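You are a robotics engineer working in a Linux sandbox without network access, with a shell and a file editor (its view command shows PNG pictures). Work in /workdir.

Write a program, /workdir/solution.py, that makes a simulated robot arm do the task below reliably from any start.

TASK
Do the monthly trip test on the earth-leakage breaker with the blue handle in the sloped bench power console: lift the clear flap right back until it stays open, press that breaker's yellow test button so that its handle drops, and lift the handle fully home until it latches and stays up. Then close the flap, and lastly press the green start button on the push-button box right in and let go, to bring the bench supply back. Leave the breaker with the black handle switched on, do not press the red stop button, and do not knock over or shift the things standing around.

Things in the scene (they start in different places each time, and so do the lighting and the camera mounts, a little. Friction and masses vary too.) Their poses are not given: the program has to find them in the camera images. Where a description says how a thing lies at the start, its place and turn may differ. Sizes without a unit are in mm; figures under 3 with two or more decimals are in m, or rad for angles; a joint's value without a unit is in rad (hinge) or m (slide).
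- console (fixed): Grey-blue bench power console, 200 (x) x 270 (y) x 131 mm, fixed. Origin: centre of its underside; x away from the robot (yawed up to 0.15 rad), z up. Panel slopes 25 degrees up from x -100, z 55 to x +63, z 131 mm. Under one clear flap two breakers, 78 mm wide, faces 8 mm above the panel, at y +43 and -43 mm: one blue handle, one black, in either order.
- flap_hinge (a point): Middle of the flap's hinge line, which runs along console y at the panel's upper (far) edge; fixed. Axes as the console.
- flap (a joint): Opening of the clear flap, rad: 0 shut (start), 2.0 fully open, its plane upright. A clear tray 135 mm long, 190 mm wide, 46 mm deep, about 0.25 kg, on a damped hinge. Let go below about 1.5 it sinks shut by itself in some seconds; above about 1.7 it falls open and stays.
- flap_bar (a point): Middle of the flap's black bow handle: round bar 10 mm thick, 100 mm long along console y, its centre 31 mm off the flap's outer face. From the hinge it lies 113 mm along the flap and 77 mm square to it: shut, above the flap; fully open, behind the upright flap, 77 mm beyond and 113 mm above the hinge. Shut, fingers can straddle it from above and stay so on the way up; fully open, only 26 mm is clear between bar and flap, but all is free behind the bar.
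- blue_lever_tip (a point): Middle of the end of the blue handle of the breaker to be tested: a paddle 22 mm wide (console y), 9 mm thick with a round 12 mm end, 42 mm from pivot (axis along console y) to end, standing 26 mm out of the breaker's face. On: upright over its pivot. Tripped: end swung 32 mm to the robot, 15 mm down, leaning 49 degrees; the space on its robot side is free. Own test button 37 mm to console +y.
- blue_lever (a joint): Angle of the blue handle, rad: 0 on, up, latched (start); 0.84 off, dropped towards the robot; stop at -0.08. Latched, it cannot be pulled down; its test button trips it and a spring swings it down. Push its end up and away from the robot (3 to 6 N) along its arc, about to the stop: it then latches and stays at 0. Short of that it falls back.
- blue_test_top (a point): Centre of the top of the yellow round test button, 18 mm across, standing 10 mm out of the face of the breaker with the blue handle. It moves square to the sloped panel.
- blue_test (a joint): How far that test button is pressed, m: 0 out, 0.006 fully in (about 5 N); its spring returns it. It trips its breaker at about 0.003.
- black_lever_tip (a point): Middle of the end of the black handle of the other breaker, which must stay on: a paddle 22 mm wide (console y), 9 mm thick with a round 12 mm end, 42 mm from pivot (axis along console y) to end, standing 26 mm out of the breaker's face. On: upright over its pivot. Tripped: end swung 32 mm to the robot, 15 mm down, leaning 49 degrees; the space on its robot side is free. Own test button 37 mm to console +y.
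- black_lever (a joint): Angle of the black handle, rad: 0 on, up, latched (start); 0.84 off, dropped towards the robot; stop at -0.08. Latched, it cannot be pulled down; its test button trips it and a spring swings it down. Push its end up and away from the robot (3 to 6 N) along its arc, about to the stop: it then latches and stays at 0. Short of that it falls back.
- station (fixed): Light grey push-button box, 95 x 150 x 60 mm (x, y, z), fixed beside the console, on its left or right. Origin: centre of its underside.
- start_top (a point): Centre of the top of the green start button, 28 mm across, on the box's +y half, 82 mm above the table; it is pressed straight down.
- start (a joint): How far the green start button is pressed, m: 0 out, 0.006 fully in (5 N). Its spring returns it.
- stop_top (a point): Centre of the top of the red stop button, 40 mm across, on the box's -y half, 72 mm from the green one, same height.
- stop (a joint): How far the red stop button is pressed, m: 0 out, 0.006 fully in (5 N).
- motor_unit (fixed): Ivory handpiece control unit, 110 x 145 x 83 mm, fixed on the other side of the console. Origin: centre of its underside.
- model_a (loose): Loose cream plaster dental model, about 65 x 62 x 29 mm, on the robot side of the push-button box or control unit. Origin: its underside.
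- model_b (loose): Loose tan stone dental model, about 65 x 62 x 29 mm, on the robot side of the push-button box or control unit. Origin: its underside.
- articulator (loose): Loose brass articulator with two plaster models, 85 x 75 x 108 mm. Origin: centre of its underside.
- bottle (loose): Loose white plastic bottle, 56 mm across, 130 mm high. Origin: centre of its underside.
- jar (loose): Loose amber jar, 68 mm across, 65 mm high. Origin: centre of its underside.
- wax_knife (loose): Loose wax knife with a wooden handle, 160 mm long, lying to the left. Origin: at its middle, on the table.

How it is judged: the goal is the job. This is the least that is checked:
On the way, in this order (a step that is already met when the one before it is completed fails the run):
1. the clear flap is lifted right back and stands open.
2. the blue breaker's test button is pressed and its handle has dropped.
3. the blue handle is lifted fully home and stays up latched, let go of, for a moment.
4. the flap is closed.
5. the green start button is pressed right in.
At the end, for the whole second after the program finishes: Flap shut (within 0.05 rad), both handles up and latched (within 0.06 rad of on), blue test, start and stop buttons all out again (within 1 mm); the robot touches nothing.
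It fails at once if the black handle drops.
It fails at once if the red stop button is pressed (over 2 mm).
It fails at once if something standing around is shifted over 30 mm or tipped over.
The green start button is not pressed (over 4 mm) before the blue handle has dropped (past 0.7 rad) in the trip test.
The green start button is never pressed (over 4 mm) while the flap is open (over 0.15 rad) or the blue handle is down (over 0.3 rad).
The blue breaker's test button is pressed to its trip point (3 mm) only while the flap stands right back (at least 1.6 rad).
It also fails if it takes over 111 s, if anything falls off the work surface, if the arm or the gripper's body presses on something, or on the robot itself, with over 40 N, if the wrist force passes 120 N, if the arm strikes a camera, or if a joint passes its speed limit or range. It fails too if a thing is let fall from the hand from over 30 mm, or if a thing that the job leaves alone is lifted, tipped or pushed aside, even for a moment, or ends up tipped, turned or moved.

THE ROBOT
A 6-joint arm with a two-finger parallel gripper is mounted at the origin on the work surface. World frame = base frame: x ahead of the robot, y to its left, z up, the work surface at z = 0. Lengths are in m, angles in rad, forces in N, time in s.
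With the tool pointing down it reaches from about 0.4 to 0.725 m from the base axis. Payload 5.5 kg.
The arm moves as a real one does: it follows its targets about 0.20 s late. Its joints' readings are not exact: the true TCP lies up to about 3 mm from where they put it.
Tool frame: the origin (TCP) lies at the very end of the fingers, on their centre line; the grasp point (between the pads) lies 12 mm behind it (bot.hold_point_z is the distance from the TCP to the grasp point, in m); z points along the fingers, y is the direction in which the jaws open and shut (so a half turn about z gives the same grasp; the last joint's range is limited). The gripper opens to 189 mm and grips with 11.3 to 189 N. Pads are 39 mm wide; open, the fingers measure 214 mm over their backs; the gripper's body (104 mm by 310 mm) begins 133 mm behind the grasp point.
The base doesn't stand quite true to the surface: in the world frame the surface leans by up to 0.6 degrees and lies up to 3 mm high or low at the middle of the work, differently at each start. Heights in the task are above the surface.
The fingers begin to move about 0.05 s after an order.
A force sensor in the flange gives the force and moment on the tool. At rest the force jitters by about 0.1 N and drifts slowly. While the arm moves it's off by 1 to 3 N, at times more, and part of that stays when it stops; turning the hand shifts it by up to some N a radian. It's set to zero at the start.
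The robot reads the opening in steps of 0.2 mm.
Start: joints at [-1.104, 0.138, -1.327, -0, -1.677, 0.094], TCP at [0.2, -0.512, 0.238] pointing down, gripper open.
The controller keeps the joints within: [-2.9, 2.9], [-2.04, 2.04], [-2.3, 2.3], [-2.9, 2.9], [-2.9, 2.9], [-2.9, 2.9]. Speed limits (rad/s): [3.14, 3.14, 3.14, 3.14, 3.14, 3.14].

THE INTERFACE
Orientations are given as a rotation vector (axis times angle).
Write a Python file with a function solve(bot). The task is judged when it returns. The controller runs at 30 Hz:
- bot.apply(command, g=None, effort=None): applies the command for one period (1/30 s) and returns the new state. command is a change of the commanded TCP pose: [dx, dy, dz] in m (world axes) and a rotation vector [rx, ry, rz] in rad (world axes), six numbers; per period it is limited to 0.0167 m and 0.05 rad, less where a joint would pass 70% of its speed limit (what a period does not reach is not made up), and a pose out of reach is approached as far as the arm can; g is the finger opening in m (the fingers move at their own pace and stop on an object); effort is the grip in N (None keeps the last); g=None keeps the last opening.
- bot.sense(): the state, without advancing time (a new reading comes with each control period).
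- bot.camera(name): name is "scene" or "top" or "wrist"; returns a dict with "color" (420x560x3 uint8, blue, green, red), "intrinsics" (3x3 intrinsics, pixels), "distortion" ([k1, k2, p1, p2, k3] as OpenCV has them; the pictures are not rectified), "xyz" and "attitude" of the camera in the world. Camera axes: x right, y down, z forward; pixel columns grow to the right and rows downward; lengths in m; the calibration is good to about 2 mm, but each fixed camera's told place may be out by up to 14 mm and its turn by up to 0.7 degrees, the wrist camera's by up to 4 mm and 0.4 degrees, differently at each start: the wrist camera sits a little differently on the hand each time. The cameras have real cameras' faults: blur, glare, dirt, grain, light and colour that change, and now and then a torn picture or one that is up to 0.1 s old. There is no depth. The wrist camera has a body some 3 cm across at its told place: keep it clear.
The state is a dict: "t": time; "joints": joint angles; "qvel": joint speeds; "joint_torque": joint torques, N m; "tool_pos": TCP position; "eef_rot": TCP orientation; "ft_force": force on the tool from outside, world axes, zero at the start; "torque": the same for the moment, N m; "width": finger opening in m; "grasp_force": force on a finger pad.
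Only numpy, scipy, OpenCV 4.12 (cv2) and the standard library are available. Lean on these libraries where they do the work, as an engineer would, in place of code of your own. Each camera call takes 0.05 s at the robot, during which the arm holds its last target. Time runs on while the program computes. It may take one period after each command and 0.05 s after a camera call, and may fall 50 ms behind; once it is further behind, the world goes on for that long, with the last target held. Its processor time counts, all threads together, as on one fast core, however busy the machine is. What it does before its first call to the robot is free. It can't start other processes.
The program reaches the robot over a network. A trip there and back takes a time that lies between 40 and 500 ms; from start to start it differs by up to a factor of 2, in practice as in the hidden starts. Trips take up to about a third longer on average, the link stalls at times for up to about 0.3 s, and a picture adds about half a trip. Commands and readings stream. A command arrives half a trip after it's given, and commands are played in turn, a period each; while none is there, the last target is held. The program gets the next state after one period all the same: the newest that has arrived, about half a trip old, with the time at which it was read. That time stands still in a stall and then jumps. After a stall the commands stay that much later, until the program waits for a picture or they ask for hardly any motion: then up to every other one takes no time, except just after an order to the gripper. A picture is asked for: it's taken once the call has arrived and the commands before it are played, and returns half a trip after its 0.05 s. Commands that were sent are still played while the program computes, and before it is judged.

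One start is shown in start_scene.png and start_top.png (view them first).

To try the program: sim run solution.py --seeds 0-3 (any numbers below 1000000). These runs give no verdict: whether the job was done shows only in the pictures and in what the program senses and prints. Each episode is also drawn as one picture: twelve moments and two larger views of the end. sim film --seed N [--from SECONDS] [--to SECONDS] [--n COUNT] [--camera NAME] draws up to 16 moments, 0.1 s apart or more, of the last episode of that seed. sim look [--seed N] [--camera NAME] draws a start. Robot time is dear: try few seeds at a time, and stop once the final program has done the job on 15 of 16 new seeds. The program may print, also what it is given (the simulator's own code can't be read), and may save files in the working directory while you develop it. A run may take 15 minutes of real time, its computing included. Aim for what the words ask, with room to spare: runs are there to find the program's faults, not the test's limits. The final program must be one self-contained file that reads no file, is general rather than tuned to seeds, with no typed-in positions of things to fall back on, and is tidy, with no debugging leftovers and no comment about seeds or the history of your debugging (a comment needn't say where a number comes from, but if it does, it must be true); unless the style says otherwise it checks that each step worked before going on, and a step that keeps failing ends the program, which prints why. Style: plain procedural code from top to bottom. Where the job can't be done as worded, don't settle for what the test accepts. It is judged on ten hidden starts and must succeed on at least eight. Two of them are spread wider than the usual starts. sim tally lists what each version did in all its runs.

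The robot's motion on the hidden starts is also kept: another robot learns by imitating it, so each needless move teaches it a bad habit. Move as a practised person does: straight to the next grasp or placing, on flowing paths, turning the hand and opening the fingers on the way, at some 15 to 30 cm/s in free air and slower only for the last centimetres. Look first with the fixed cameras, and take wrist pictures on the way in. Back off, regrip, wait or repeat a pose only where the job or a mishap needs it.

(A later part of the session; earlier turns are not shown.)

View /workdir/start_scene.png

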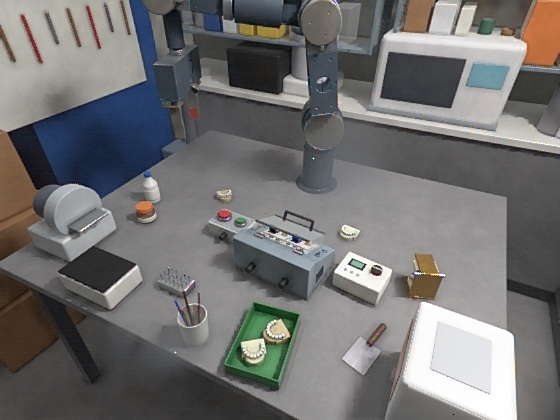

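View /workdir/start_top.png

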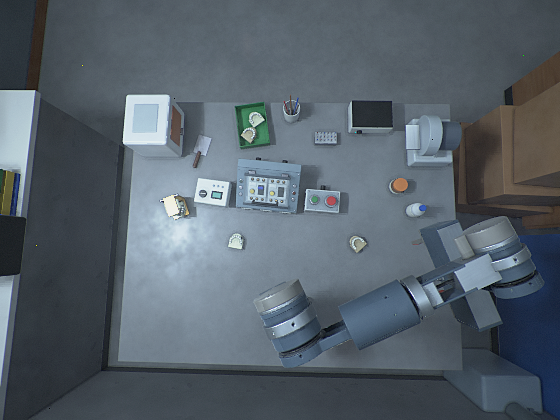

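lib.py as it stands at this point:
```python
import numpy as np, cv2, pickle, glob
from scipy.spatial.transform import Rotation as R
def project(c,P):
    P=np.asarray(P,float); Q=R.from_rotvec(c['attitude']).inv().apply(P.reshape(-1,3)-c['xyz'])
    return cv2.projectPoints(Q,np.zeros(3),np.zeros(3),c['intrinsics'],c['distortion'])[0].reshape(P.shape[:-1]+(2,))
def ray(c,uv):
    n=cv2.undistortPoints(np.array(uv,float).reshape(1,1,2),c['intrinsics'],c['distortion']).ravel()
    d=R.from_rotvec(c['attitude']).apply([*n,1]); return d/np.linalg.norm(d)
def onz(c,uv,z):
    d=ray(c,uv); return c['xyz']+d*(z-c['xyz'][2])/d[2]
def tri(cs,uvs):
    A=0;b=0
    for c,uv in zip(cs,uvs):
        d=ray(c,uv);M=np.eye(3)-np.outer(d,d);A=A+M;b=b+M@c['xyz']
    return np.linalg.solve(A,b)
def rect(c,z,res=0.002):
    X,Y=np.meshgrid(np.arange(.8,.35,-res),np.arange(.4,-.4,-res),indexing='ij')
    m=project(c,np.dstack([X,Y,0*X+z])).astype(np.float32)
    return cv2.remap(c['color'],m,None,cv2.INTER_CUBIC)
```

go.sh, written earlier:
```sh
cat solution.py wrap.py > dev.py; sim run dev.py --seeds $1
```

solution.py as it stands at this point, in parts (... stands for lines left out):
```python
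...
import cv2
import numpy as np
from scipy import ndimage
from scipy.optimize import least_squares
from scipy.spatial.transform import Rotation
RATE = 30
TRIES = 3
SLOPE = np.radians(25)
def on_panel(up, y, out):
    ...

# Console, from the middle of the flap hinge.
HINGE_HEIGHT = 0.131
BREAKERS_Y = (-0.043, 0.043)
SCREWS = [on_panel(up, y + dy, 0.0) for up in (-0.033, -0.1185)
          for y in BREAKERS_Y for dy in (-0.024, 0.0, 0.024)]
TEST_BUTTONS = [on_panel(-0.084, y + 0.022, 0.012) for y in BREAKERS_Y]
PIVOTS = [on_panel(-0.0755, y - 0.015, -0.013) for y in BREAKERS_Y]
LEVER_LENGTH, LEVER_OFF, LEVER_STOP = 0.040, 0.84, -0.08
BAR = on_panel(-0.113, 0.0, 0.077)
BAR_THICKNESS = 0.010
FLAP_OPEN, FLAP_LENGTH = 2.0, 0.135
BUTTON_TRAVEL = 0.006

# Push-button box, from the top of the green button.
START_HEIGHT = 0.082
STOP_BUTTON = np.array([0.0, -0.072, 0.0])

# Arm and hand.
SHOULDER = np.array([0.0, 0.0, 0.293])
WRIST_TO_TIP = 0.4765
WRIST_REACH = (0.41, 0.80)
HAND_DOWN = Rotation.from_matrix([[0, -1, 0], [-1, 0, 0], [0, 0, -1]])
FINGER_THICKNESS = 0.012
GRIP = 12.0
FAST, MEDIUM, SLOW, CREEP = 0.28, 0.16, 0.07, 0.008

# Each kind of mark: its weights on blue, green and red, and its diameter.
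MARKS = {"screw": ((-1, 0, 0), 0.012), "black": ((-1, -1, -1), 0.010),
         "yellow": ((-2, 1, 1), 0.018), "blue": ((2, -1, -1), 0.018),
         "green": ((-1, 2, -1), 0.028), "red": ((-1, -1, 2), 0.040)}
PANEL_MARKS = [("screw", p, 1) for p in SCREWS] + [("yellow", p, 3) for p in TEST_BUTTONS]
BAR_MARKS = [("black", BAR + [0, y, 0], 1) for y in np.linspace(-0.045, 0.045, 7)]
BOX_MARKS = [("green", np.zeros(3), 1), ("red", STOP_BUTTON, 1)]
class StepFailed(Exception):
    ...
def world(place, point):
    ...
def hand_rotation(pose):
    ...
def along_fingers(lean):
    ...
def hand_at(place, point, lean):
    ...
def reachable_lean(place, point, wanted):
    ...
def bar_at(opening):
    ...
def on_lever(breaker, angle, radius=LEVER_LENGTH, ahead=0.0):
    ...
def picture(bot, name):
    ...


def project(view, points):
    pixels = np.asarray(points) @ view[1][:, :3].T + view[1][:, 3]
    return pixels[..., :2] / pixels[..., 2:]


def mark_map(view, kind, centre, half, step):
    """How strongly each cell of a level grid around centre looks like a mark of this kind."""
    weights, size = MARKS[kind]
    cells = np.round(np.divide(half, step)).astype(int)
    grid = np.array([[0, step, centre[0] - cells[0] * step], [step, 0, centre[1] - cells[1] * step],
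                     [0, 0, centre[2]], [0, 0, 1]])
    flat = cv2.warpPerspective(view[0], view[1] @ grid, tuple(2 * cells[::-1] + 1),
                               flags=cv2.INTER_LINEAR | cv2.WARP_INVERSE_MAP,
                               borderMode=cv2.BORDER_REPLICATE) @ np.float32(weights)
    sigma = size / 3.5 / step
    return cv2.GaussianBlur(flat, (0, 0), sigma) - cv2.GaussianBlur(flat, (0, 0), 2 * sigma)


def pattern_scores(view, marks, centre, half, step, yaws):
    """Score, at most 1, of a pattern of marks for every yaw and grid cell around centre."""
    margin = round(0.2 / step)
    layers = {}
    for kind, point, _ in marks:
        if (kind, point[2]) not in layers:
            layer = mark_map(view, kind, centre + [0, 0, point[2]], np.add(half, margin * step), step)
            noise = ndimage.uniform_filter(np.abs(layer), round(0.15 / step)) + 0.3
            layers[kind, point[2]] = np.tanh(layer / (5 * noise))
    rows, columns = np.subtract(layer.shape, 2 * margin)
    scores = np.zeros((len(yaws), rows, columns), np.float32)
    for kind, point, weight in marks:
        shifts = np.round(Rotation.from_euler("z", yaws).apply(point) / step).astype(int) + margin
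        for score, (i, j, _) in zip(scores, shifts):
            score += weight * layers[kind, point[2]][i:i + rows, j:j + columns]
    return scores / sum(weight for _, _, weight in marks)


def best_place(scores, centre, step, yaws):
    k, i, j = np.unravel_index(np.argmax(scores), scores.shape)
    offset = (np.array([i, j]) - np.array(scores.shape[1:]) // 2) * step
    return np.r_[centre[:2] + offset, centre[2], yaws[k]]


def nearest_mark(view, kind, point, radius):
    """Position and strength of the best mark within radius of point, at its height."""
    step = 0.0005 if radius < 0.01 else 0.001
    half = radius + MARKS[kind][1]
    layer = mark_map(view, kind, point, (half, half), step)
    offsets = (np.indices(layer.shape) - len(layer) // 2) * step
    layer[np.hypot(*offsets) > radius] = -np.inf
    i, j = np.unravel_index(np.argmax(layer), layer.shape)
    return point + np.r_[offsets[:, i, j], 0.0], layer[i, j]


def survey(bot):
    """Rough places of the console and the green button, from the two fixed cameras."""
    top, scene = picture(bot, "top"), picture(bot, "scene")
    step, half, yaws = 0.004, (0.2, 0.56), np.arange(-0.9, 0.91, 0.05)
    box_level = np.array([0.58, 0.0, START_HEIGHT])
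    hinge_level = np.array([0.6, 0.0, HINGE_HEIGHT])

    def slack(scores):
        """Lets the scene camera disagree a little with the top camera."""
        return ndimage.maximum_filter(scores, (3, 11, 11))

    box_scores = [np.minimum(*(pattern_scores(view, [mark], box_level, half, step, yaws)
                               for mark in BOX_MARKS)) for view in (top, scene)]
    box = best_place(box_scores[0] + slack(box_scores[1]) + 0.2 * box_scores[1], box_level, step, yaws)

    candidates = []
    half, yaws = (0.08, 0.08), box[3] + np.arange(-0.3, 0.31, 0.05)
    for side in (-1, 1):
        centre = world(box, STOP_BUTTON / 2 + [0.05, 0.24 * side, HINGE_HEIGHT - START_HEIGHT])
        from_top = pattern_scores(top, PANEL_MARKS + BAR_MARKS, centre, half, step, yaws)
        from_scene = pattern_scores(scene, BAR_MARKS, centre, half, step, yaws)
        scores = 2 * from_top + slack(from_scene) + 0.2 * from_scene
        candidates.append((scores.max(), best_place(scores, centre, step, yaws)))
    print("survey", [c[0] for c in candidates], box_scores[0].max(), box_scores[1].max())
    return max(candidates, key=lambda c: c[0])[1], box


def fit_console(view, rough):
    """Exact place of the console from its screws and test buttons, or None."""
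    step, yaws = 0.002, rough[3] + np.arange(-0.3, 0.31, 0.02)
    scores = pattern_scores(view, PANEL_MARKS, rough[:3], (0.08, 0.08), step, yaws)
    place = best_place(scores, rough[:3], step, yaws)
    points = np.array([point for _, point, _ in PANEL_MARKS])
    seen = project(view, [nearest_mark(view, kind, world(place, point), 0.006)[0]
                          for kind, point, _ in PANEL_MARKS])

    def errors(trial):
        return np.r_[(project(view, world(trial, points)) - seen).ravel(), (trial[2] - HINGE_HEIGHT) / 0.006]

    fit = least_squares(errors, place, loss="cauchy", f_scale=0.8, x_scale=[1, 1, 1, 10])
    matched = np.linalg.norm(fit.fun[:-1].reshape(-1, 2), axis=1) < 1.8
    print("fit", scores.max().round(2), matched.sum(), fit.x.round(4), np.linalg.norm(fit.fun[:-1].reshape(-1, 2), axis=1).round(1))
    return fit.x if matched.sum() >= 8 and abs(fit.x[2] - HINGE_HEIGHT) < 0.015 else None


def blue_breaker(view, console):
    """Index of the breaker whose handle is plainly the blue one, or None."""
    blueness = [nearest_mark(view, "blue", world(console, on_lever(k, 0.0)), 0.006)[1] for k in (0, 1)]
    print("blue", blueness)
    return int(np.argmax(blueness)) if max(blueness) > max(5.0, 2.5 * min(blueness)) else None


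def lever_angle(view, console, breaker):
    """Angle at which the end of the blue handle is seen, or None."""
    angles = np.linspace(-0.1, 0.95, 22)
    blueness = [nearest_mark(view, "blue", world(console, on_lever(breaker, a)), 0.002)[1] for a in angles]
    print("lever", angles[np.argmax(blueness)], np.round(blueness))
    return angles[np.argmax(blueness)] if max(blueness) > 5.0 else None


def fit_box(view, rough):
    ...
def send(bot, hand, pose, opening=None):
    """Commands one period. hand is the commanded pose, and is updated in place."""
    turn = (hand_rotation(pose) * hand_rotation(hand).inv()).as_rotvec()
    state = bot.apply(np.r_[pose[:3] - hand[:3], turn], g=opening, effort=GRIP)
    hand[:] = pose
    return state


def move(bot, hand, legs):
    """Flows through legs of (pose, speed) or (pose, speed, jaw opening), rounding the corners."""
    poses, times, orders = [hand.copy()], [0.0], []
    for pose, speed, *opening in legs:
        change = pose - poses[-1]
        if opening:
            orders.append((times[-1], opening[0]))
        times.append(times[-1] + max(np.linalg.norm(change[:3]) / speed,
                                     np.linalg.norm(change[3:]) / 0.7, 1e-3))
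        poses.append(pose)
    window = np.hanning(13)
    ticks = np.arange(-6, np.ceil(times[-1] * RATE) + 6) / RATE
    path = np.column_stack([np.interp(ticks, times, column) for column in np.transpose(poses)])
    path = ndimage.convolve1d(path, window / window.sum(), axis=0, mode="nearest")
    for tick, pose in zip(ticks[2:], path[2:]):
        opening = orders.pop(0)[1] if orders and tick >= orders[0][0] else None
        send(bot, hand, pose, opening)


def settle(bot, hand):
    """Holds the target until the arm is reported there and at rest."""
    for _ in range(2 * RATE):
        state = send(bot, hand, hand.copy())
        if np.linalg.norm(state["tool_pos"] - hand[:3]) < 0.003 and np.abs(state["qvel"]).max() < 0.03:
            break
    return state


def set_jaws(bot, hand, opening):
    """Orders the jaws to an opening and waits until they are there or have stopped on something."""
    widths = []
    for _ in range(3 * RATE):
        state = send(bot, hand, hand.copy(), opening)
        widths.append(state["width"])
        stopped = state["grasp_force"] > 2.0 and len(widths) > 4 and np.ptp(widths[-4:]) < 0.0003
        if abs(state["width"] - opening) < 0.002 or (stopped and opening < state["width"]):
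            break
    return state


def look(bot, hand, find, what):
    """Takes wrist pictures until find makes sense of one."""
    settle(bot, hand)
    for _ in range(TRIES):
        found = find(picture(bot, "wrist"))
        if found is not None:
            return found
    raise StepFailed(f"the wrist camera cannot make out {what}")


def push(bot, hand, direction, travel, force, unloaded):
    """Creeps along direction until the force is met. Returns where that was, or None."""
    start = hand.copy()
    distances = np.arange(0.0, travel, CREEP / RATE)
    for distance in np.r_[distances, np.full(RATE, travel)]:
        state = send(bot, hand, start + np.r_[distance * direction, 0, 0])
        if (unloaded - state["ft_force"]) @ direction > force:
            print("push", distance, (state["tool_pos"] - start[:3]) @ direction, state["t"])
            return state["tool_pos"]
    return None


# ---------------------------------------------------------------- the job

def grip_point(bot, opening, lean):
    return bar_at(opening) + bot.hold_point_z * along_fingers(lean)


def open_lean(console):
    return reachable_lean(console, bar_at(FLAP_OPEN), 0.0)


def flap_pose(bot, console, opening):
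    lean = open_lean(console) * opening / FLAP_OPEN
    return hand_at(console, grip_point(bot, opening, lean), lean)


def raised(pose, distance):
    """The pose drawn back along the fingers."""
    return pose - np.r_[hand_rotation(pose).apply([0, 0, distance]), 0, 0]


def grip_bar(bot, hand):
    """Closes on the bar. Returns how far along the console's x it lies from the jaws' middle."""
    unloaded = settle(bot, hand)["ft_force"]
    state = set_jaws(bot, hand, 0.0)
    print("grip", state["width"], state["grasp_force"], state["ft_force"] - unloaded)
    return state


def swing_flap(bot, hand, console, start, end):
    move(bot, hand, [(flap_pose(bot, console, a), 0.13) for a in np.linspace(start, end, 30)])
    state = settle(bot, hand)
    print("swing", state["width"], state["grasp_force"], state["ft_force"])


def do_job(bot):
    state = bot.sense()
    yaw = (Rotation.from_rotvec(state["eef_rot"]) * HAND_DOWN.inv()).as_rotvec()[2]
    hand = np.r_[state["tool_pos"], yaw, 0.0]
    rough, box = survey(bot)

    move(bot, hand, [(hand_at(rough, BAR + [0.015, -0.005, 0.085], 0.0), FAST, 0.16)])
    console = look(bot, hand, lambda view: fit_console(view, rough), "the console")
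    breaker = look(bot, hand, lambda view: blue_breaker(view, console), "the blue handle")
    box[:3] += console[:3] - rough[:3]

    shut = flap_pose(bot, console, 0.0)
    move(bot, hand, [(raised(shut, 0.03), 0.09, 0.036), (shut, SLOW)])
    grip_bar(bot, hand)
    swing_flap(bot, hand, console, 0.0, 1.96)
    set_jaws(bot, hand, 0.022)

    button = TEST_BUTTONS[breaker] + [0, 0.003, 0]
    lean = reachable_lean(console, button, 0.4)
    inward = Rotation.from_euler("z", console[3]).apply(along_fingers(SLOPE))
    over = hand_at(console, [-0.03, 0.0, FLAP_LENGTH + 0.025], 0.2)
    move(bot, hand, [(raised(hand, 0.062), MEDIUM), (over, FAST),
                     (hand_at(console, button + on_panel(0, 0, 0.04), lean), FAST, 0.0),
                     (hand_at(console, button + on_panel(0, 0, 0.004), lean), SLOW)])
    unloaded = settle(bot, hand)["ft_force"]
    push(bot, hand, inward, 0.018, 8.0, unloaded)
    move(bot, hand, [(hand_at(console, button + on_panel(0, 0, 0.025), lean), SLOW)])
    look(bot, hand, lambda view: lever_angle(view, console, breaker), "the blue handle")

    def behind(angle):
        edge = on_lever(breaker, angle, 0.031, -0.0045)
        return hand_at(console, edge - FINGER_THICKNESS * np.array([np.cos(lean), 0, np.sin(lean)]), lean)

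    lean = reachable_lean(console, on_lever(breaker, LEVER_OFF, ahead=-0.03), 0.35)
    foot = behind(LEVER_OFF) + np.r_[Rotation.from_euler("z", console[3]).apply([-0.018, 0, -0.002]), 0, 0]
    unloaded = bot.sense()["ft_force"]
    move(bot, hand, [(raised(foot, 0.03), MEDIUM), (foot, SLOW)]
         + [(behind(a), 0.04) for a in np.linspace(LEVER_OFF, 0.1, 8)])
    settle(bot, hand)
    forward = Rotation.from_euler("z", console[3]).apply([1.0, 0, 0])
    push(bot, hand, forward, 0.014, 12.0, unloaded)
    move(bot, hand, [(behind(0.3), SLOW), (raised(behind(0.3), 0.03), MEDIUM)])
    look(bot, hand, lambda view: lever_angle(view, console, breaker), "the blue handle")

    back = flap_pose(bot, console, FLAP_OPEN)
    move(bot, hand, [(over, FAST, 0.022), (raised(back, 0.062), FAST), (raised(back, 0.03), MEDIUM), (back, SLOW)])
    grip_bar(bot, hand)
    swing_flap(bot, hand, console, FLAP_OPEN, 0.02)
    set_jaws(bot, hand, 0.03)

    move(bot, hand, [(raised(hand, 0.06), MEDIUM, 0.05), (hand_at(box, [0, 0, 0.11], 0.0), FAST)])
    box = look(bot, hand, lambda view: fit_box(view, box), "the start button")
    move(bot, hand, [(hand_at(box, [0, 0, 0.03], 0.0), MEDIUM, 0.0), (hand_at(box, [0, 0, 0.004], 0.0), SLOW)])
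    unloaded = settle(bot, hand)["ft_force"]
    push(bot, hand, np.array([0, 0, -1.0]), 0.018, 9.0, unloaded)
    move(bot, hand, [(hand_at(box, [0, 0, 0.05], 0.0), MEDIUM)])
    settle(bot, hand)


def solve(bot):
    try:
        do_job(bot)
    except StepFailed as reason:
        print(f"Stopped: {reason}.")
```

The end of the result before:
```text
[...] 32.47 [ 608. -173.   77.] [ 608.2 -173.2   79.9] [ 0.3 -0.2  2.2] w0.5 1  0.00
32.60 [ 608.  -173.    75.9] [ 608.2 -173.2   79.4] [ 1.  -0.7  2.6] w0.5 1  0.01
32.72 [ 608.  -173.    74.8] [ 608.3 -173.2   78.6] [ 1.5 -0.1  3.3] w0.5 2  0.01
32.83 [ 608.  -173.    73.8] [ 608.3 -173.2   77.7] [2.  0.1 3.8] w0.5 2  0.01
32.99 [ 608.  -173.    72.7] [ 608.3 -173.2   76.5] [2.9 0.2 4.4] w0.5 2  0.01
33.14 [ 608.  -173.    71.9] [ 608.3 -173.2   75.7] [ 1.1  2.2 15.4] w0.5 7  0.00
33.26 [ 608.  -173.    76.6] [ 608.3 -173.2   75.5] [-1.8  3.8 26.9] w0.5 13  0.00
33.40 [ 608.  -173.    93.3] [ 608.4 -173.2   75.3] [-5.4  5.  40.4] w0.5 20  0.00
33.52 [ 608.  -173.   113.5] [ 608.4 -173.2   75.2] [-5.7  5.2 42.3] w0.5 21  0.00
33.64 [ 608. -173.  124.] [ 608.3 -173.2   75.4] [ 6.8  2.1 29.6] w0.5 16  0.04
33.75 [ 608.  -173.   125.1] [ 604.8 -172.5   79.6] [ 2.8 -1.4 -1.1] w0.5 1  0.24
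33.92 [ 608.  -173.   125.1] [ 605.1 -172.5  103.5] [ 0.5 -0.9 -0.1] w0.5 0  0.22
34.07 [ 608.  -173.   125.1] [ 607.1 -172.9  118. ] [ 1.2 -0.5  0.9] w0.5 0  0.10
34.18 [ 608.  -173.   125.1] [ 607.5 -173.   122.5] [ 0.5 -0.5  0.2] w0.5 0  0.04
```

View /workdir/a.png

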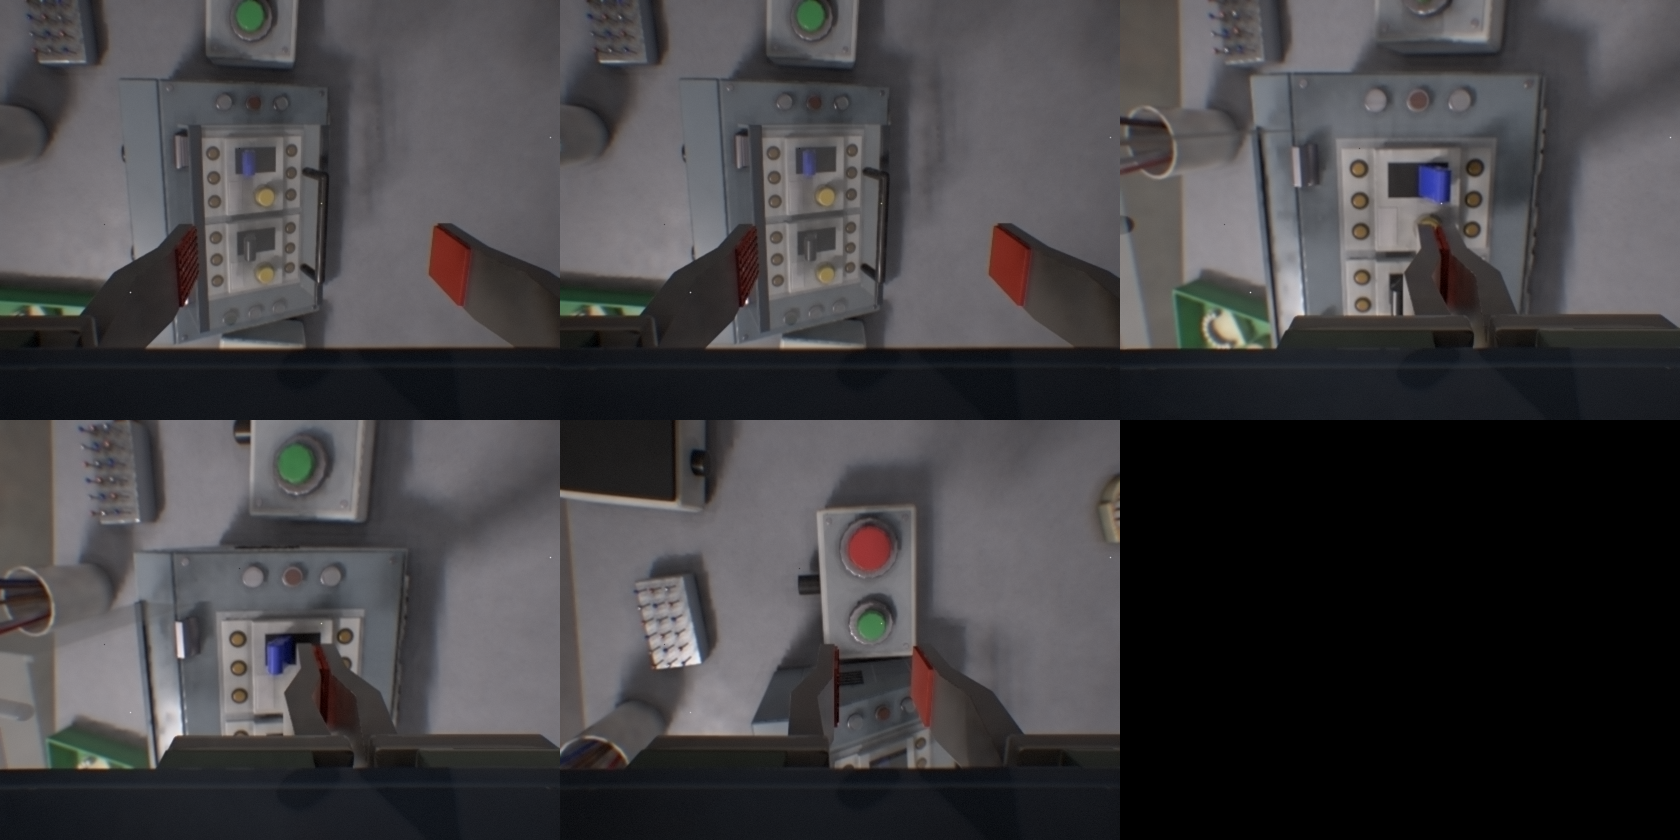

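```bash
cd /workdir; cat > t2.py <<'E'
from lib import *
import solution as S
from scipy.optimize import least_squares
np.set_printoptions(precision=1,suppress=True,linewidth=200)
class B:
    def __init__(s,d): s.d=d
    def camera(s,n): return s.d
_,p1=pickle.load(open('d/p1.pkl','rb'));_,p2=pickle.load(open('d/run_16444742.pkl','rb'))
V=[S.picture(B(p[1]),'') for p in p1+p2 if p[0]=='wrist']
def flat(view,place,n,step=.00025):
    o=S.world(place,S.on_panel(0.0,.1,n));a=S.world(place,S.on_panel(-step,.1,n))-o;b=S.world(place,S.on_panel(0,.1-step,n))-o
    G=np.r_[np.c_[b,a,o],[[0,0,1]]]
    return cv2.warpPerspective(view[0],view[1]@G,(800,600),flags=cv2.INTER_CUBIC|cv2.WARP_INVERSE_MAP)
pl=np.array([.6355,.0325,.129,.19])
I=[]
for i in (6,4,8,9):
    f=np.clip(flat(V[i],pl,0)*1.4,0,255).astype(np.uint8)
    for up in (33,118.5):
        for y in (-67,-43,-19,19,43,67): cv2.circle(f,(int((100-y)*4),int(up*4)),24,(0,0,255),1)
    v=V[i]
    o=S.world(pl,S.on_panel(0.0,.1,0));a=S.world(pl,S.on_panel(-.00025,.1,0))-o;b=S.world(pl,S.on_panel(0,.1-.00025,0))-o
    H=np.linalg.inv(v[1]@np.r_[np.c_[b,a,o],[[0,0,1]]])
    for ang in (0,.84):
      for r in (.02,.03,.04):
        for dy in (-.011,.011):
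            q=H@np.r_[S.project(v,S.world(pl,S.on_lever(0,ang,r)+[0,dy,0])),1];cv2.circle(f,tuple((q[:2]/q[2]).astype(int)),3,(0,255,0),-1)
    I.append(f)
cv2.imwrite('a.png',np.vstack([np.hstack(I[:2]),np.hstack(I[2:])]))
E
python3 t2.py
```

View /workdir/a.png

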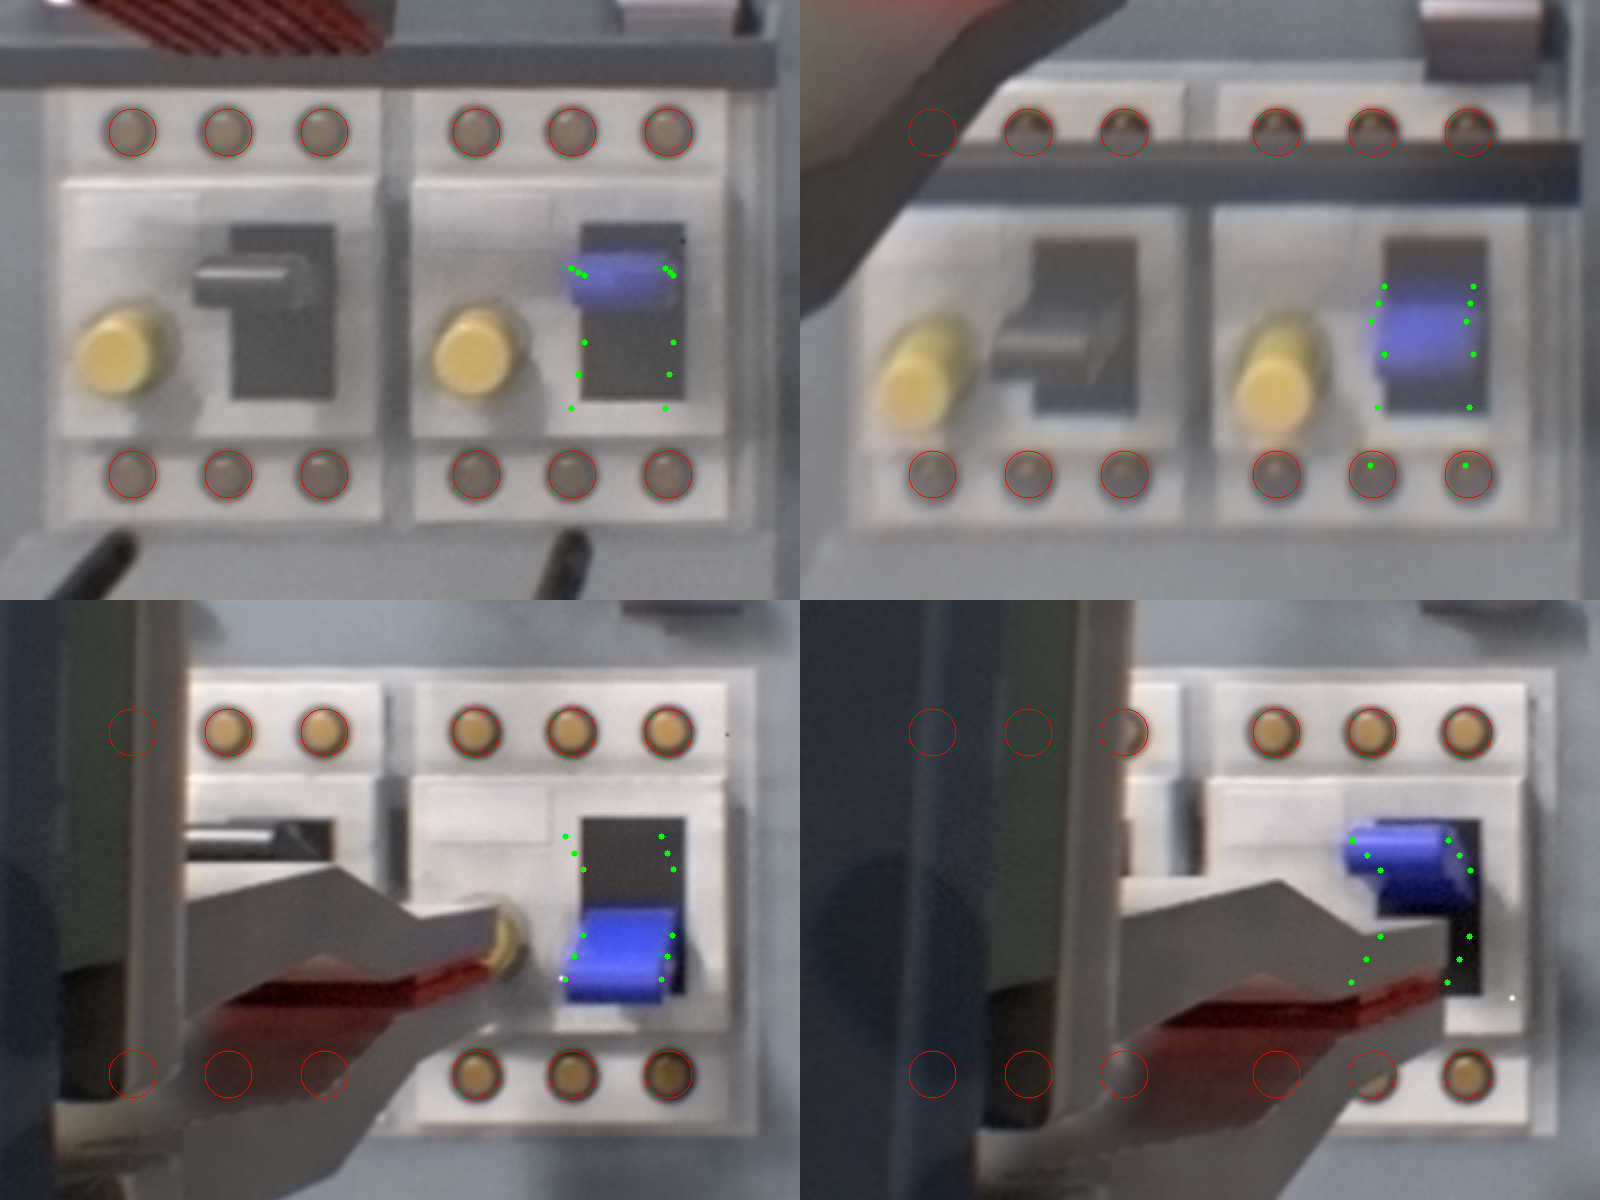

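```bash
cd /workdir; python3 - <<'E'
s=open('solution.py').read()
s=s.replace('''on_panel(-0.0755, y - 0.015, -0.013)''','''on_panel(-0.0765, y - 0.015, -0.011)''')
s=s.replace('''LEVER_LENGTH, LEVER_OFF, LEVER_STOP = 0.040, 0.84, -0.08''','''LEVER_LENGTH, LEVER_THICKNESS = 0.036, 0.009  # the length is to the middle of the round end
LEVER_OFF, LEVER_STOP = 0.84, -0.08''')
s=s.replace('''WRIST_REACH = (0.41, 0.80)''','''WRIST_REACH = (0.405, 0.84)''')
s=s.replace('''GRIP = 12.0
FAST, MEDIUM, SLOW, CREEP = 0.28, 0.16, 0.07, 0.008''','''GRIP = 12.0
GRIP_LEAN = 0.25
FAST, MEDIUM, SLOW, CREEP, INCH = 0.26, 0.16, 0.07, 0.015, 0.002''')
a=s.index('def mark_map');b=s.index('def pattern_scores')
s=s[:a]+'''def level_image(view, kind, centre, half, step):
    """The picture laid on a level grid around centre, bright where it has the mark's colour."""
    cells = np.round(np.divide(half, step)).astype(int)
    grid = np.array([[0, step, centre[0] - cells[0] * step], [step, 0, centre[1] - cells[1] * step],
                     [0, 0, centre[2]], [0, 0, 1]])
    return cv2.warpPerspective(view[0], view[1] @ grid, tuple(2 * cells[::-1] + 1),
                               flags=cv2.INTER_LINEAR | cv2.WARP_INVERSE_MAP,
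                               borderMode=cv2.BORDER_REPLICATE) @ np.float32(MARKS[kind][0])


def blob_filter(image, size):
    """Responds to bright patches about size cells across."""
    return cv2.GaussianBlur(image, (0, 0), size / 3.5) - cv2.GaussianBlur(image, (0, 0), size / 1.75)


def rim_filter(image, size):
    """Responds to the rim of a bright disc size cells across, and little to what lies near it."""
    reach = round(size)
    beyond = (np.hypot(*np.mgrid[-reach:reach + 1, -reach:reach + 1]) - size / 2) / (size / 14)
    kernel = -beyond * np.exp(-beyond ** 2 / 2)
    kernel = np.where(kernel > 0, kernel / kernel[kernel > 0].sum(), -kernel / kernel[kernel < 0].sum())
    return cv2.filter2D(image, -1, kernel)


'''+s[b:]
s=s.replace('''            layer = mark_map(view, kind, centre + [0, 0, point[2]], np.add(half, margin * step), step)
''','''            image = level_image(view, kind, centre + [0, 0, point[2]], np.add(half, margin * step), step)
            layer = blob_filter(image, MARKS[kind][1] / step)
''')
a=s.index('def nearest_mark');b=s.index('def survey')
s=s[:a]+'''def nearest_mark(view, kind, point, radius, mark_filter=blob_filter):
    """Position and strength of the best mark within radius of point, at its height."""
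    size = MARKS[kind][1]
    step, half = size / 36, radius + 1.5 * size
    layer = mark_filter(level_image(view, kind, point, (half, half), step), size / step)
    offsets = (np.indices(layer.shape) - len(layer) // 2) * step
    layer[np.hypot(*offsets) > radius] = -np.inf
    i, j = np.unravel_index(np.argmax(layer), layer.shape)
    return point + np.r_[offsets[:, i, j], 0.0], layer[i, j]


'''+s[b:]
s=s.replace('''world(place, point), 0.006)[0]''','''world(place, point), 0.006, rim_filter)[0]''')
s=s.replace('''centre = world(box, STOP_BUTTON / 2 + [0.05,''','''centre = world(box, STOP_BUTTON / 2 + [0.06,''')
s=s.replace('''    hinge_level = np.array([0.6, 0.0, HINGE_HEIGHT])
''','')
a=s.index('def blue_breaker');b=s.index('def lever_angle')
s=s[:a]+'''def read_console(view, rough):
    """The console's place and the index of the breaker with the blue handle, or None."""
    console = fit_console(view, rough)
    if console is None:
        return None
    blueness = [nearest_mark(view, "blue", world(console, on_lever(k, 0.0)), 0.006)[1] for k in (0, 1)]
    print("blue", blueness)
    return (console, int(np.argmax(blueness))) if max(blueness) > max(5.0, 2.5 * min(blueness)) else None


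def flap_rest(view, console):
    """The end of its swing at which the flap's bar is seen, or None."""
    ends = (0.0, FLAP_OPEN)
    darkness = [min(nearest_mark(view, "black", world(console, bar_at(end) + [0, y, 0]), 0.004)[1]
                    for y in (-0.045, -0.03, -0.015)) for end in ends]
    print("flap", darkness)
    return ends[np.argmax(darkness)] if max(darkness) > max(10.0, 2.0 * min(darkness)) else None


'''+s[b:]
a=s.index('def move(')
s=s[:a]+'''def move(bot, hand, legs):
    """Flows through legs of (pose, speed) or (pose, speed, jaw opening), rounding the corners."""
    poses, times, orders = [hand.copy()], [0.0], []
    for pose, speed, *opening in legs:
        change = pose - poses[-1]
        if opening:
            orders.append((times[-1], opening[0]))
        times.append(times[-1] + max(np.linalg.norm(change[:3]) / speed,
                                     np.linalg.norm(change[3:]) / 0.5, 1e-3))
        poses.append(pose)
    window = np.hanning(15)
    ticks = np.arange(-7, np.ceil(times[-1] * RATE) + 7) / RATE
    path = np.column_stack([np.interp(ticks, times, column) for column in np.transpose(poses)])
    path = ndimage.convolve1d(path, window / window.sum(), axis=0, mode="nearest")
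    for tick, pose in zip(ticks[2:], path[2:]):
        opening = orders.pop(0)[1] if orders and tick >= orders[0][0] else None
        send(bot, hand, pose, opening)


def hold(bot, hand, seconds, opening=None):
    for _ in range(round(seconds * RATE)):
        send(bot, hand, hand.copy(), opening)


def settle(bot, hand):
    """Holds the target until the arm is reported there and at rest."""
    for _ in range(3 * RATE):
        state = send(bot, hand, hand.copy())
        if np.linalg.norm(state["tool_pos"] - hand[:3]) < 0.007 and np.abs(state["qvel"]).max() < 0.04:
            return state
    raise StepFailed("the arm does not get to where it is sent")


def look(bot, hand, find, what, tries=TRIES):
    """Lets the arm catch up, then takes wrist pictures until find makes sense of one."""
    for _ in range(tries):
        hold(bot, hand, 0.3)
        found = find(picture(bot, "wrist"))
        if found is not None:
            return found
    raise StepFailed(f"the wrist camera cannot make out {what}")


def push_home(bot, hand, direction, stroke, travel, unloaded, force):
    """Pushes something to its hard stop. Returns the fingertip's position there, or None.

    Readings come late, so the hand creeps only within one stroke of the last place where
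    it touched nothing, and inches on from there.
    """
    start, distance, free, touched = hand.copy(), 0.0, 0.0, False
    while distance < travel:
        distance += (CREEP if distance < free + stroke else INCH) / RATE
        state = send(bot, hand, start + np.r_[distance * direction, 0, 0])
        load = (unloaded - state["ft_force"]) @ direction
        if load > force and np.abs(state["qvel"]).max() < 0.05:
            print("push", round(free,4), round(distance,4), ((state["tool_pos"] - start[:3]) @ direction).round(4), state["t"])
            return state["tool_pos"]
        touched = touched or state["grasp_force"] > 0.5 or load > 3.5
        if not touched:
            free = (state["tool_pos"] - start[:3]) @ direction
    return None


def press_button(bot, hand, place, top, inward, lean):
    """Comes down on a button and presses it right in. Returns how much deeper than expected it lay."""
    move(bot, hand, [(hand_at(place, top - 0.006 * inward, lean), SLOW)])


# ---------------------------------------------------------------- the job

def lifted(pose, height):
    return pose + [0, 0, height, 0, 0]


def over_flap(console):
    """A hand pose in front of the open flap and above all of its swing."""
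    return hand_at(console, [-0.04, 0.0, FLAP_LENGTH + 0.035], 0.2)


def flap_pose(console, opening, depth):
    """The hand with the bar between its pads, depth from the fingertips."""
    bar = bar_at(opening)
    wanted = np.interp(opening, [1.2, FLAP_OPEN], [GRIP_LEAN, 0.03])
    lean = reachable_lean(console, bar + [0, 0, 0.032 * opening - depth], wanted)
    return hand_at(console, bar + depth * along_fingers(lean), lean)


def holds_bar(state):
    return state["grasp_force"] > GRIP / 2 and abs(state["width"] - BAR_THICKNESS) < 0.006


def grip_bar(bot, hand, console):
    """Closes on the bar and corrects the console's place by where it is felt. False on a miss."""
    hold(bot, hand, 0.2)
    recent = []
    for _ in range(2 * RATE):
        state = send(bot, hand, hand.copy(), 0.0)
        if state["grasp_force"] < 0.5:
            unloaded = state["ft_force"]
        recent = recent[-2:] + [state]
        if all(s["grasp_force"] > GRIP / 2 for s in recent) and np.ptp([s["width"] for s in recent]) < 0.0005:
            break
    across = hand_rotation(hand).apply([0, 1, 0])
    side = np.sign((state["ft_force"] - unloaded) @ across)
    offset = (state["tool_pos"] - hand[:3]) @ across + side * max(state["width"] - BAR_THICKNESS, 0.0) / 2
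    print("grip", state["width"], state["grasp_force"], (state["ft_force"] - unloaded).round(1), round(offset, 4))
    if state["width"] < BAR_THICKNESS - 0.003 or abs(offset) > 0.01:
        return False
    console[:3] += offset * across
    return True


def swing_flap(bot, hand, console, start, end):
    """Takes the flap by its bar from one end of its swing to the other, and lets go."""
    openings = np.linspace(start, end + 0.03 * np.sign(start - end), 30)
    if end > start:
        # The bar rolls down the pad that lifts it, so the hand rises with it or it would bind.
        depths = np.interp(openings, [0.0, 1.2], [0.018, 0.012])
        jaws, height = 0.032, 0.04
    else:
        depths = np.full(len(openings), 0.015)
        jaws, height = 0.022, 0.075
    legs = [] if end > start else [(over_flap(console), FAST)]
    for _ in range(TRIES):
        grip = flap_pose(console, start, depths[0])
        move(bot, hand, legs + [(lifted(grip, height), MEDIUM if end > start else FAST, jaws),
                                (lifted(grip, 0.02), MEDIUM), (grip, SLOW)])
        carried = grip_bar(bot, hand, console)
        if carried:
            move(bot, hand, [(flap_pose(console, a, depth), MEDIUM) for a, depth in zip(openings, depths)])
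            state = settle(bot, hand)
            print("swing", state["width"], state["ft_force"].round(1))
            carried = holds_bar(state)
        hold(bot, hand, 0.2, 0.022)
        if carried:
            return
        print("The bar is not in the jaws; waiting for the flap to come to rest.")
        clear = np.r_[hand[:2], over_flap(console)[2], hand[3:]]
        move(bot, hand, [(clear, MEDIUM), (over_flap(console), MEDIUM, 0.1)])
        if look(bot, hand, lambda view: flap_rest(view, console), "the flap's bar", 12) == end:
            return
        legs = []
    raise StepFailed("the flap cannot be " + ("opened" if end > start else "closed"))


def lever_pose(console, breaker, angle, gap=0.0):
    """The shut fingers with their far edge on the robot side of the handle, gap short of it."""
    lean = reachable_lean(console, on_lever(breaker, LEVER_OFF) + [-0.03, 0, -0.012], 0.35)
    edge = on_lever(breaker, angle, LEVER_LENGTH - 0.007, -LEVER_THICKNESS / 2) + [-gap, -0.003, 0]
    return hand_at(console, edge - FINGER_THICKNESS * np.array([np.cos(lean), 0, np.sin(lean)]), lean)


def trip_breaker(bot, hand, console, breaker):
    """Presses the test button, and ends above the robot side of the dropped handle."""
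    inward = along_fingers(SLOPE)
    top = TEST_BUTTONS[breaker] + [0, 0.006, 0]  # keeps the fingers midway between the handles
    lean = reachable_lean(console, top, 0.4)
    legs = [(np.r_[hand[:2], over_flap(console)[2], hand[3:]], MEDIUM), (over_flap(console), FAST, 0.0)]
    for _ in range(TRIES):
        move(bot, hand, legs + [(hand_at(console, top - 0.04 * inward, lean), 0.2),
                                (hand_at(console, top - 0.007 * inward, lean), SLOW)])
        direction = world(console, inward) - console[:3]
        bottom = push_home(bot, hand, direction, BUTTON_TRAVEL, 0.024, bot.sense()["ft_force"], 10.0)
        if bottom is not None:
            deeper = (bottom - world(console, top)) @ direction - BUTTON_TRAVEL
            print("deeper", round(deeper, 4))
            console[:3] = world(console, np.clip(deeper, -0.008, 0.008) * along_fingers(GRIP_LEAN))
        move(bot, hand, [(hand_at(console, top - 0.03 * inward, lean), 0.1),
                         (lifted(lever_pose(console, breaker, LEVER_OFF, 0.02), 0.035), MEDIUM)])
        if look(bot, hand, lambda view: lever_angle(view, console, breaker), "the blue handle") > 0.5:
            return
        print("The blue handle has not dropped.")
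        legs = []
    raise StepFailed("the test button does not trip the blue breaker")


def reset_breaker(bot, hand, console, breaker):
    """Pushes the blue handle up its arc to the stop, draws back and checks that it stays."""
    forward = world(console, [1.0, 0, 0]) - console[:3]
    foot = lever_pose(console, breaker, LEVER_OFF, 0.016)
    legs = []
    for attempt in range(TRIES):
        unloaded = bot.sense()["ft_force"]
        move(bot, hand, legs + [(foot, SLOW)] + [(lever_pose(console, breaker, angle), 0.035)
                                                 for angle in np.linspace(LEVER_OFF, LEVER_STOP + 0.07, 9)])
        push_home(bot, hand, forward, 0.0, 0.01, unloaded, 15.0 + 7.0 * attempt)
        move(bot, hand, [(lever_pose(console, breaker, 0.0, 0.01), SLOW),
                         (lifted(lever_pose(console, breaker, 0.0, 0.02), 0.04), MEDIUM)])
        if look(bot, hand, lambda view: lever_angle(view, console, breaker), "the blue handle") < 0.25:
            return
        print("The blue handle has fallen back.")
        legs = [(lifted(foot, 0.04), MEDIUM)]
    raise StepFailed("the blue handle does not latch")


def press_start(bot, hand, console, rough):
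    """Goes over to the push-button box, presses the green button right in and lets go."""
    down = np.array([0.0, 0.0, -1.0])
    lean = reachable_lean(rough, -0.12 * down, 0.05)
    legs = [(lifted(hand, 0.065), MEDIUM)]
    for _ in range(TRIES):
        move(bot, hand, legs + [(hand_at(rough, -0.12 * along_fingers(lean), lean), FAST, 0.06)])
        box = look(bot, hand, lambda view: fit_box(view, rough), "the start button")
        move(bot, hand, [(hand_at(box, -0.035 * down, lean), MEDIUM, 0.0), (hand_at(box, -0.008 * down, lean), SLOW)])
        bottom = push_home(bot, hand, down, BUTTON_TRAVEL, 0.026, bot.sense()["ft_force"], 10.0)
        legs = [(hand_at(box, -0.04 * down, lean), MEDIUM)]
        if bottom is not None and abs(box[2] - BUTTON_TRAVEL - bottom[2]) < 0.008:
            print("start", round(box[2] - BUTTON_TRAVEL - bottom[2], 4))
            move(bot, hand, legs)
            settle(bot, hand)
            return
        print("The start button was not felt to go right in.")
    move(bot, hand, legs)
    raise StepFailed("the start button cannot be pressed right in")


def solve(bot):
    state = bot.sense()
    yaw = (Rotation.from_rotvec(state["eef_rot"]) * HAND_DOWN.inv()).as_rotvec()[2]
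    hand = np.r_[state["tool_pos"], yaw, 0.0]
    try:
        rough, box = survey(bot)
        move(bot, hand, [(hand_at(rough, BAR + [0.015, -0.005, 0.085], 0.08), FAST, 0.17)])
        hold(bot, hand, 0.2)
        console, breaker = look(bot, hand, lambda view: read_console(view, rough), "the breakers")

        swing_flap(bot, hand, console, 0.0, FLAP_OPEN)
        trip_breaker(bot, hand, console, breaker)
        reset_breaker(bot, hand, console, breaker)
        swing_flap(bot, hand, console, FLAP_OPEN, 0.0)

        # The fixed cameras misplace the box by about as much as they did the console.
        press_start(bot, hand, console, np.r_[box[:3] + console[:3] - rough[:3], console[3]])
        print("Trip test done and bench supply restarted.")
    except StepFailed as reason:
        print(f"Stopped: {reason}.")
'''
a=s.index('def press_button');b=s.index('# ---------------------------------------------------------------- the job')
s=s[:a]+s[b:]
s=s.replace("def press_start(bot, hand, console, rough)","def press_start(bot, hand, rough)").replace("press_start(bot, hand, console, np","press_start(bot, hand, np")
open('solution.py','w').write(s)
E
cat > t3.py <<'E'
from lib import *
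import solution as S
class B:
    def __init__(s,d): s.d=d
    def camera(s,n): return s.d
_,p1=pickle.load(open('d/p1.pkl','rb'));_,p2=pickle.load(open('d/run_16444742.pkl','rb'))
V=[S.picture(B(p[1]),'') for p in p1+p2 if p[0]=='wrist']
pl=np.array([.6355,.0325,.129,.19])
for v in V[1:10]:
    S.read_console(v,np.array([.62,.02,.131,.13])); S.lever_angle(v,pl,0); S.flap_rest(v,pl);print()
for r in (.52,.56,.6,.66,.70):
    c=np.array([r,0,.131,0]);print(r,[S.flap_pose(c,a,.015)[4] for a in (0,.5,1.2,1.6,2)],S.lever_pose(c,0,0)[4],S.reachable_lean(c,S.TEST_BUTTONS[0],.4))
E
python3 t3.py
```

```text
fit 0.68 13 [0.6355 0.0327 0.1295 0.1912] [0.2 0.1 0.1 0.2 0.2 3.4 0.2 0.1 0.  0.1 0.2 0.  1.1 0.8]
blue [np.float32(38.52504), np.float32(-0.08183193)]
lever 0.0 [37. 38. 39. 38. 36. 30. 23. 14.  7.  1. -3. -6. -5. -4. -2. -2. -1. -0.
 -0. -0. -0.  0.]
flap [np.float32(26.44014), np.float32(1.3000793)]

fit 0.52 13 [0.6357 0.0325 0.1305 0.1926] [0.1 0.  0.6 0.7 0.5 0.4 0.3 0.3 0.2 0.1 0.  0.3 1.1 5.8]
blue [np.float32(41.72299), np.float32(1.8373796)]
lever -0.05 [41. 42. 42. 41. 37. 30. 21. 12.  4. -1. -5. -6. -5. -4. -3. -2. -2. -1.
 -1. -1. -0. -0.]
flap [np.float32(42.47583), np.float32(-0.95492554)]

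fit 0.54 10 [0.6351 0.0324 0.1269 0.1911] [2.1 0.2 0.4 0.5 0.5 2.1 0.3 1.  0.3 0.2 0.4 4.2 1.3 3.4]
blue [np.float32(39.377045), np.float32(4.144453)]
lever -0.05 [39. 39. 39. 38. 34. 27. 20. 13.  7.  2. -2. -4. -5. -4. -3. -1.  0.  2.
  3.  3.  4.  4.]
flap [np.float32(43.18466), np.float32(0.22662354)]

fit 0.66 13 [0.6355 0.032  0.1297 0.1909] [0.2 0.2 0.3 0.3 0.7 4.7 0.1 0.2 0.1 0.1 0.2 0.2 1.3 1.3]
blue [np.float32(47.581), np.float32(4.358803)]
lever 0.0 [44. 47. 48. 48. 47. 43. 37. 29. 22. 15.  9.  5.  1. -1. -3. -5. -6. -7.
 -7. -7. -7. -6.]
flap [np.float32(30.95964), np.float32(-2.6625671)]

fit 0.72 13 [0.6361 0.0311 0.1295 0.1898] [0.5 0.6 0.2 0.3 0.4 0.7 0.3 0.  0.1 0.1 0.3 0.1 1.7 2.1]
blue [np.float32(18.786478), np.float32(2.2149727)]
lever 0.0 [17. 19. 19. 19. 19. 18. 15. 13. 10.  7.  5.  3.  1. -1. -2. -4. -4. -5.
 -5. -5. -5. -5.]
flap [np.float32(-2.0459595), np.float32(2.1246643)]

fit 0.73 14 [0.6354 0.0326 0.1303 0.1911] [0.2 0.2 0.1 0.4 0.  0.1 0.3 0.2 0.2 0.1 0.3 0.2 0.6 0.6]
blue [np.float32(37.858307), np.float32(3.0275848)]
lever 0.0 [36. 37. 38. 37. 34. 28. 21. 13.  6.  0. -4. -6. -5. -4. -3. -2. -2. -1.
 -1. -0. -0. -0.]
flap [np.float32(26.444862), np.float32(-0.011627197)]

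fit 0.73 14 [0.6354 0.0327 0.1302 0.1914] [0.1 0.2 0.2 0.  0.1 0.1 0.3 0.2 0.2 0.1 0.2 0.2 0.6 0.6]
blue [np.float32(37.196983), np.float32(2.7758567)]
lever 0.0 [36. 37. 37. 36. 33. 28. 21. 13.  6.  0. -3. -5. -5. -4. -3. -2. -1. -1.
 -1. -0. -0. -0.]
flap [np.float32(26.13678), np.float32(0.1873169)]

fit 0.43 8 [0.6349 0.0325 0.1277 0.1904] [0.3 0.4 0.5 0.1 0.3 7.3 0.7 0.8 0.1 4.5 3.8 6.1 4.2 8.5]
blue [np.float32(-2.7821608), np.float32(4.967749)]
lever 0.65 [ -2.  -4.  -6.  -9. -12. -15. -11.  -1.  14.  31.  49.  66.  79.  88.
  91.  91.  91.  89.  85.  77.  67.  56.]
flap [np.float32(11.022308), np.float32(-0.9020691)]

fit 0.29 4 [ 0.6884 -0.018   0.1316 -0.1636] [9.3 0.2 7.4 7.1 6.9 0.2 1.4 0.3 5.3 6.2 7.  2.1 3.3 6.5]
lever -0.05 [ 60.  61.  61.  61.  58.  51.  42.  32.  22.  14.   6.   1.  -3.  -6.
  -7.  -7.  -8.  -9. -10. -12. -13. -12.]
flap [np.float32(4.97583), np.float32(-0.72091675)]

0.52 [np.float64(0.25), np.float64(0.25), np.float64(0.25), np.float64(0.14), np.float64(0.03)] 0.22 0.29
0.56 [np.float64(0.25), np.float64(0.25), np.float64(0.25), np.float64(0.14), np.float64(0.03)] 0.29 0.36
0.6 [np.float64(0.25), np.float64(0.25), np.float64(0.25), np.float64(0.14), np.float64(0.03)] 0.35000000000000003 0.4
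0.66 [np.float64(0.25), np.float64(0.25), np.float64(0.25), np.float64(0.14), np.float64(0.1)] 0.35000000000000003 0.4
0.7 [np.float64(0.25), np.float64(0.25), np.float64(0.25), np.float64(0.14), np.float64(0.17)] 0.35000000000000003 0.4
```

```bash
cd /workdir; sed -i 's/print("lever", angles\[np.argmax(blueness)\], np.round(blueness))/print("lever", angles[np.argmax(blueness)], max(blueness))/' solution.py; sh go.sh 0,2,6 || true
```

```text
seed 0: ran (34.73 s, 0.12 s of it while the program computed)
  peaks (forces smoothed over 0.04 s; joint_speed as a share of its limit): {'wrist_N': 30.56, 'joint_speed': 0.45}
  printed:
    d/run_16841765.pkl
    survey [np.float32(1.9980788), np.float32(0.6957809)] 0.9699981 0.9377652
    fit 0.53 14 [ 0.5783 -0.1334  0.132  -0.604 ] [0.7 0.5 0.7 1.  1.6 1.  0.2 0.2 0.3 0.5 0.5 0.4 1.2 1.1]
    blue [np.float32(42.34012), np.float32(2.2465239)]
    grip 0.009675 13.582530319690704 [-1.8  2.5  0.2] -0.0007
    swing 0.009675 [-2.2 -3.3 -9.9]
    push 0.0053 0.013 0.0115 13.3
    deeper -0.0015
    lever 0.7000000000000001 60.302685
    push 0.0 0.0025 0.0005 18.4667
    lever 0.05000000000000002 58.092274
    grip 0.009675 11.927464753389359 [-0.5 -0.2 -1.2] -0.0003
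    swing 0.009675 [12.6 -2.2 -1.3]
    box [0.00311111 0.         0.        ] 66.44545 119.92173 0.07091407415426346
    push 0.0054 0.0136 0.0118 32.0083
    start -0.0022
    Trip test done and bench supply restarted.
seed 2: ran (35.32 s, 0.16 s of it while the program computed)
  peaks (forces smoothed over 0.04 s; joint_speed as a share of its limit): {'wrist_N': 23.1, 'joint_speed': 0.49}
  printed:
    d/run_16841749.pkl
    survey [np.float32(1.8668537), np.float32(0.679567)] 0.97382355 0.95688576
    fit 0.71 14 [ 0.6122 -0.015   0.1297  0.2319] [0.5 0.1 0.2 0.3 0.4 0.7 0.6 0.3 0.2 0.2 0.4 0.3 0.6 0.5]
    blue [np.float32(44.257042), np.float32(5.837204)]
    grip 0.009675 11.998183876276016 [-2.3 -0.4  3.7] -0.0011
    swing 0.009899999999999999 [ -6.8  -3.6 -14.8]
    push 0.0064 0.0145 0.013 14.05
    deeper -0.0
    lever 0.7000000000000001 77.01641
    push 0.0 0.0033 0.0012 19.6417
    lever 0.0 65.61387
    grip 0.009675 12.00889304280281 [-0.3  0.2 -2.6] -0.0003
    swing 0.009675 [ 3.  -0.1 -2.3]
    box [ 0.00155556 -0.00544444  0.        ] 39.281807 75.726364 0.07171207991505642
    push 0.0041 0.0122 0.0106 32.65
    start -0.0034
    Trip test done and bench supply restarted.
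seed 6: ran (7.52 s, 0.17 s of it while the program computed)
  peaks (forces smoothed over 0.04 s; joint_speed as a share of its limit): {'wrist_N': 2.32, 'joint_speed': 0.22}
  printed:
    d/run_16841827.pkl
    survey [np.float32(1.7196779), np.float32(0.66985625)] 0.9702642 0.7448417
    fit 0.47 4 [0.5928 0.0437 0.1367 0.173 ] [6.9 5.  8.  3.  0.4 8.4 0.6 2.  2.2 0.5 9.4 3.8 1.  8.6]
    fit 0.47 4 [0.5915 0.0456 0.1304 0.1971] [10.   6.   8.9  3.   3.1  7.5  0.5  5.7  5.4  1.7  2.4  1.3  1.1  8.1]
    fit 0.47 4 [0.5926 0.0435 0.1355 0.1719] [7.1 5.6 7.9 3.5 0.7 7.6 0.9 8.3 5.1 0.6 5.2 8.6 0.3 8.2]
    Stopped: the wrist camera cannot make out the breakers.
seed 0 drawn, picture: /workdir/pics/film_19_0.png
seed 2 drawn, picture: /workdir/pics/film_19_2.png
seed 6 drawn, picture: /workdir/pics/film_19_6.png
3 run
```

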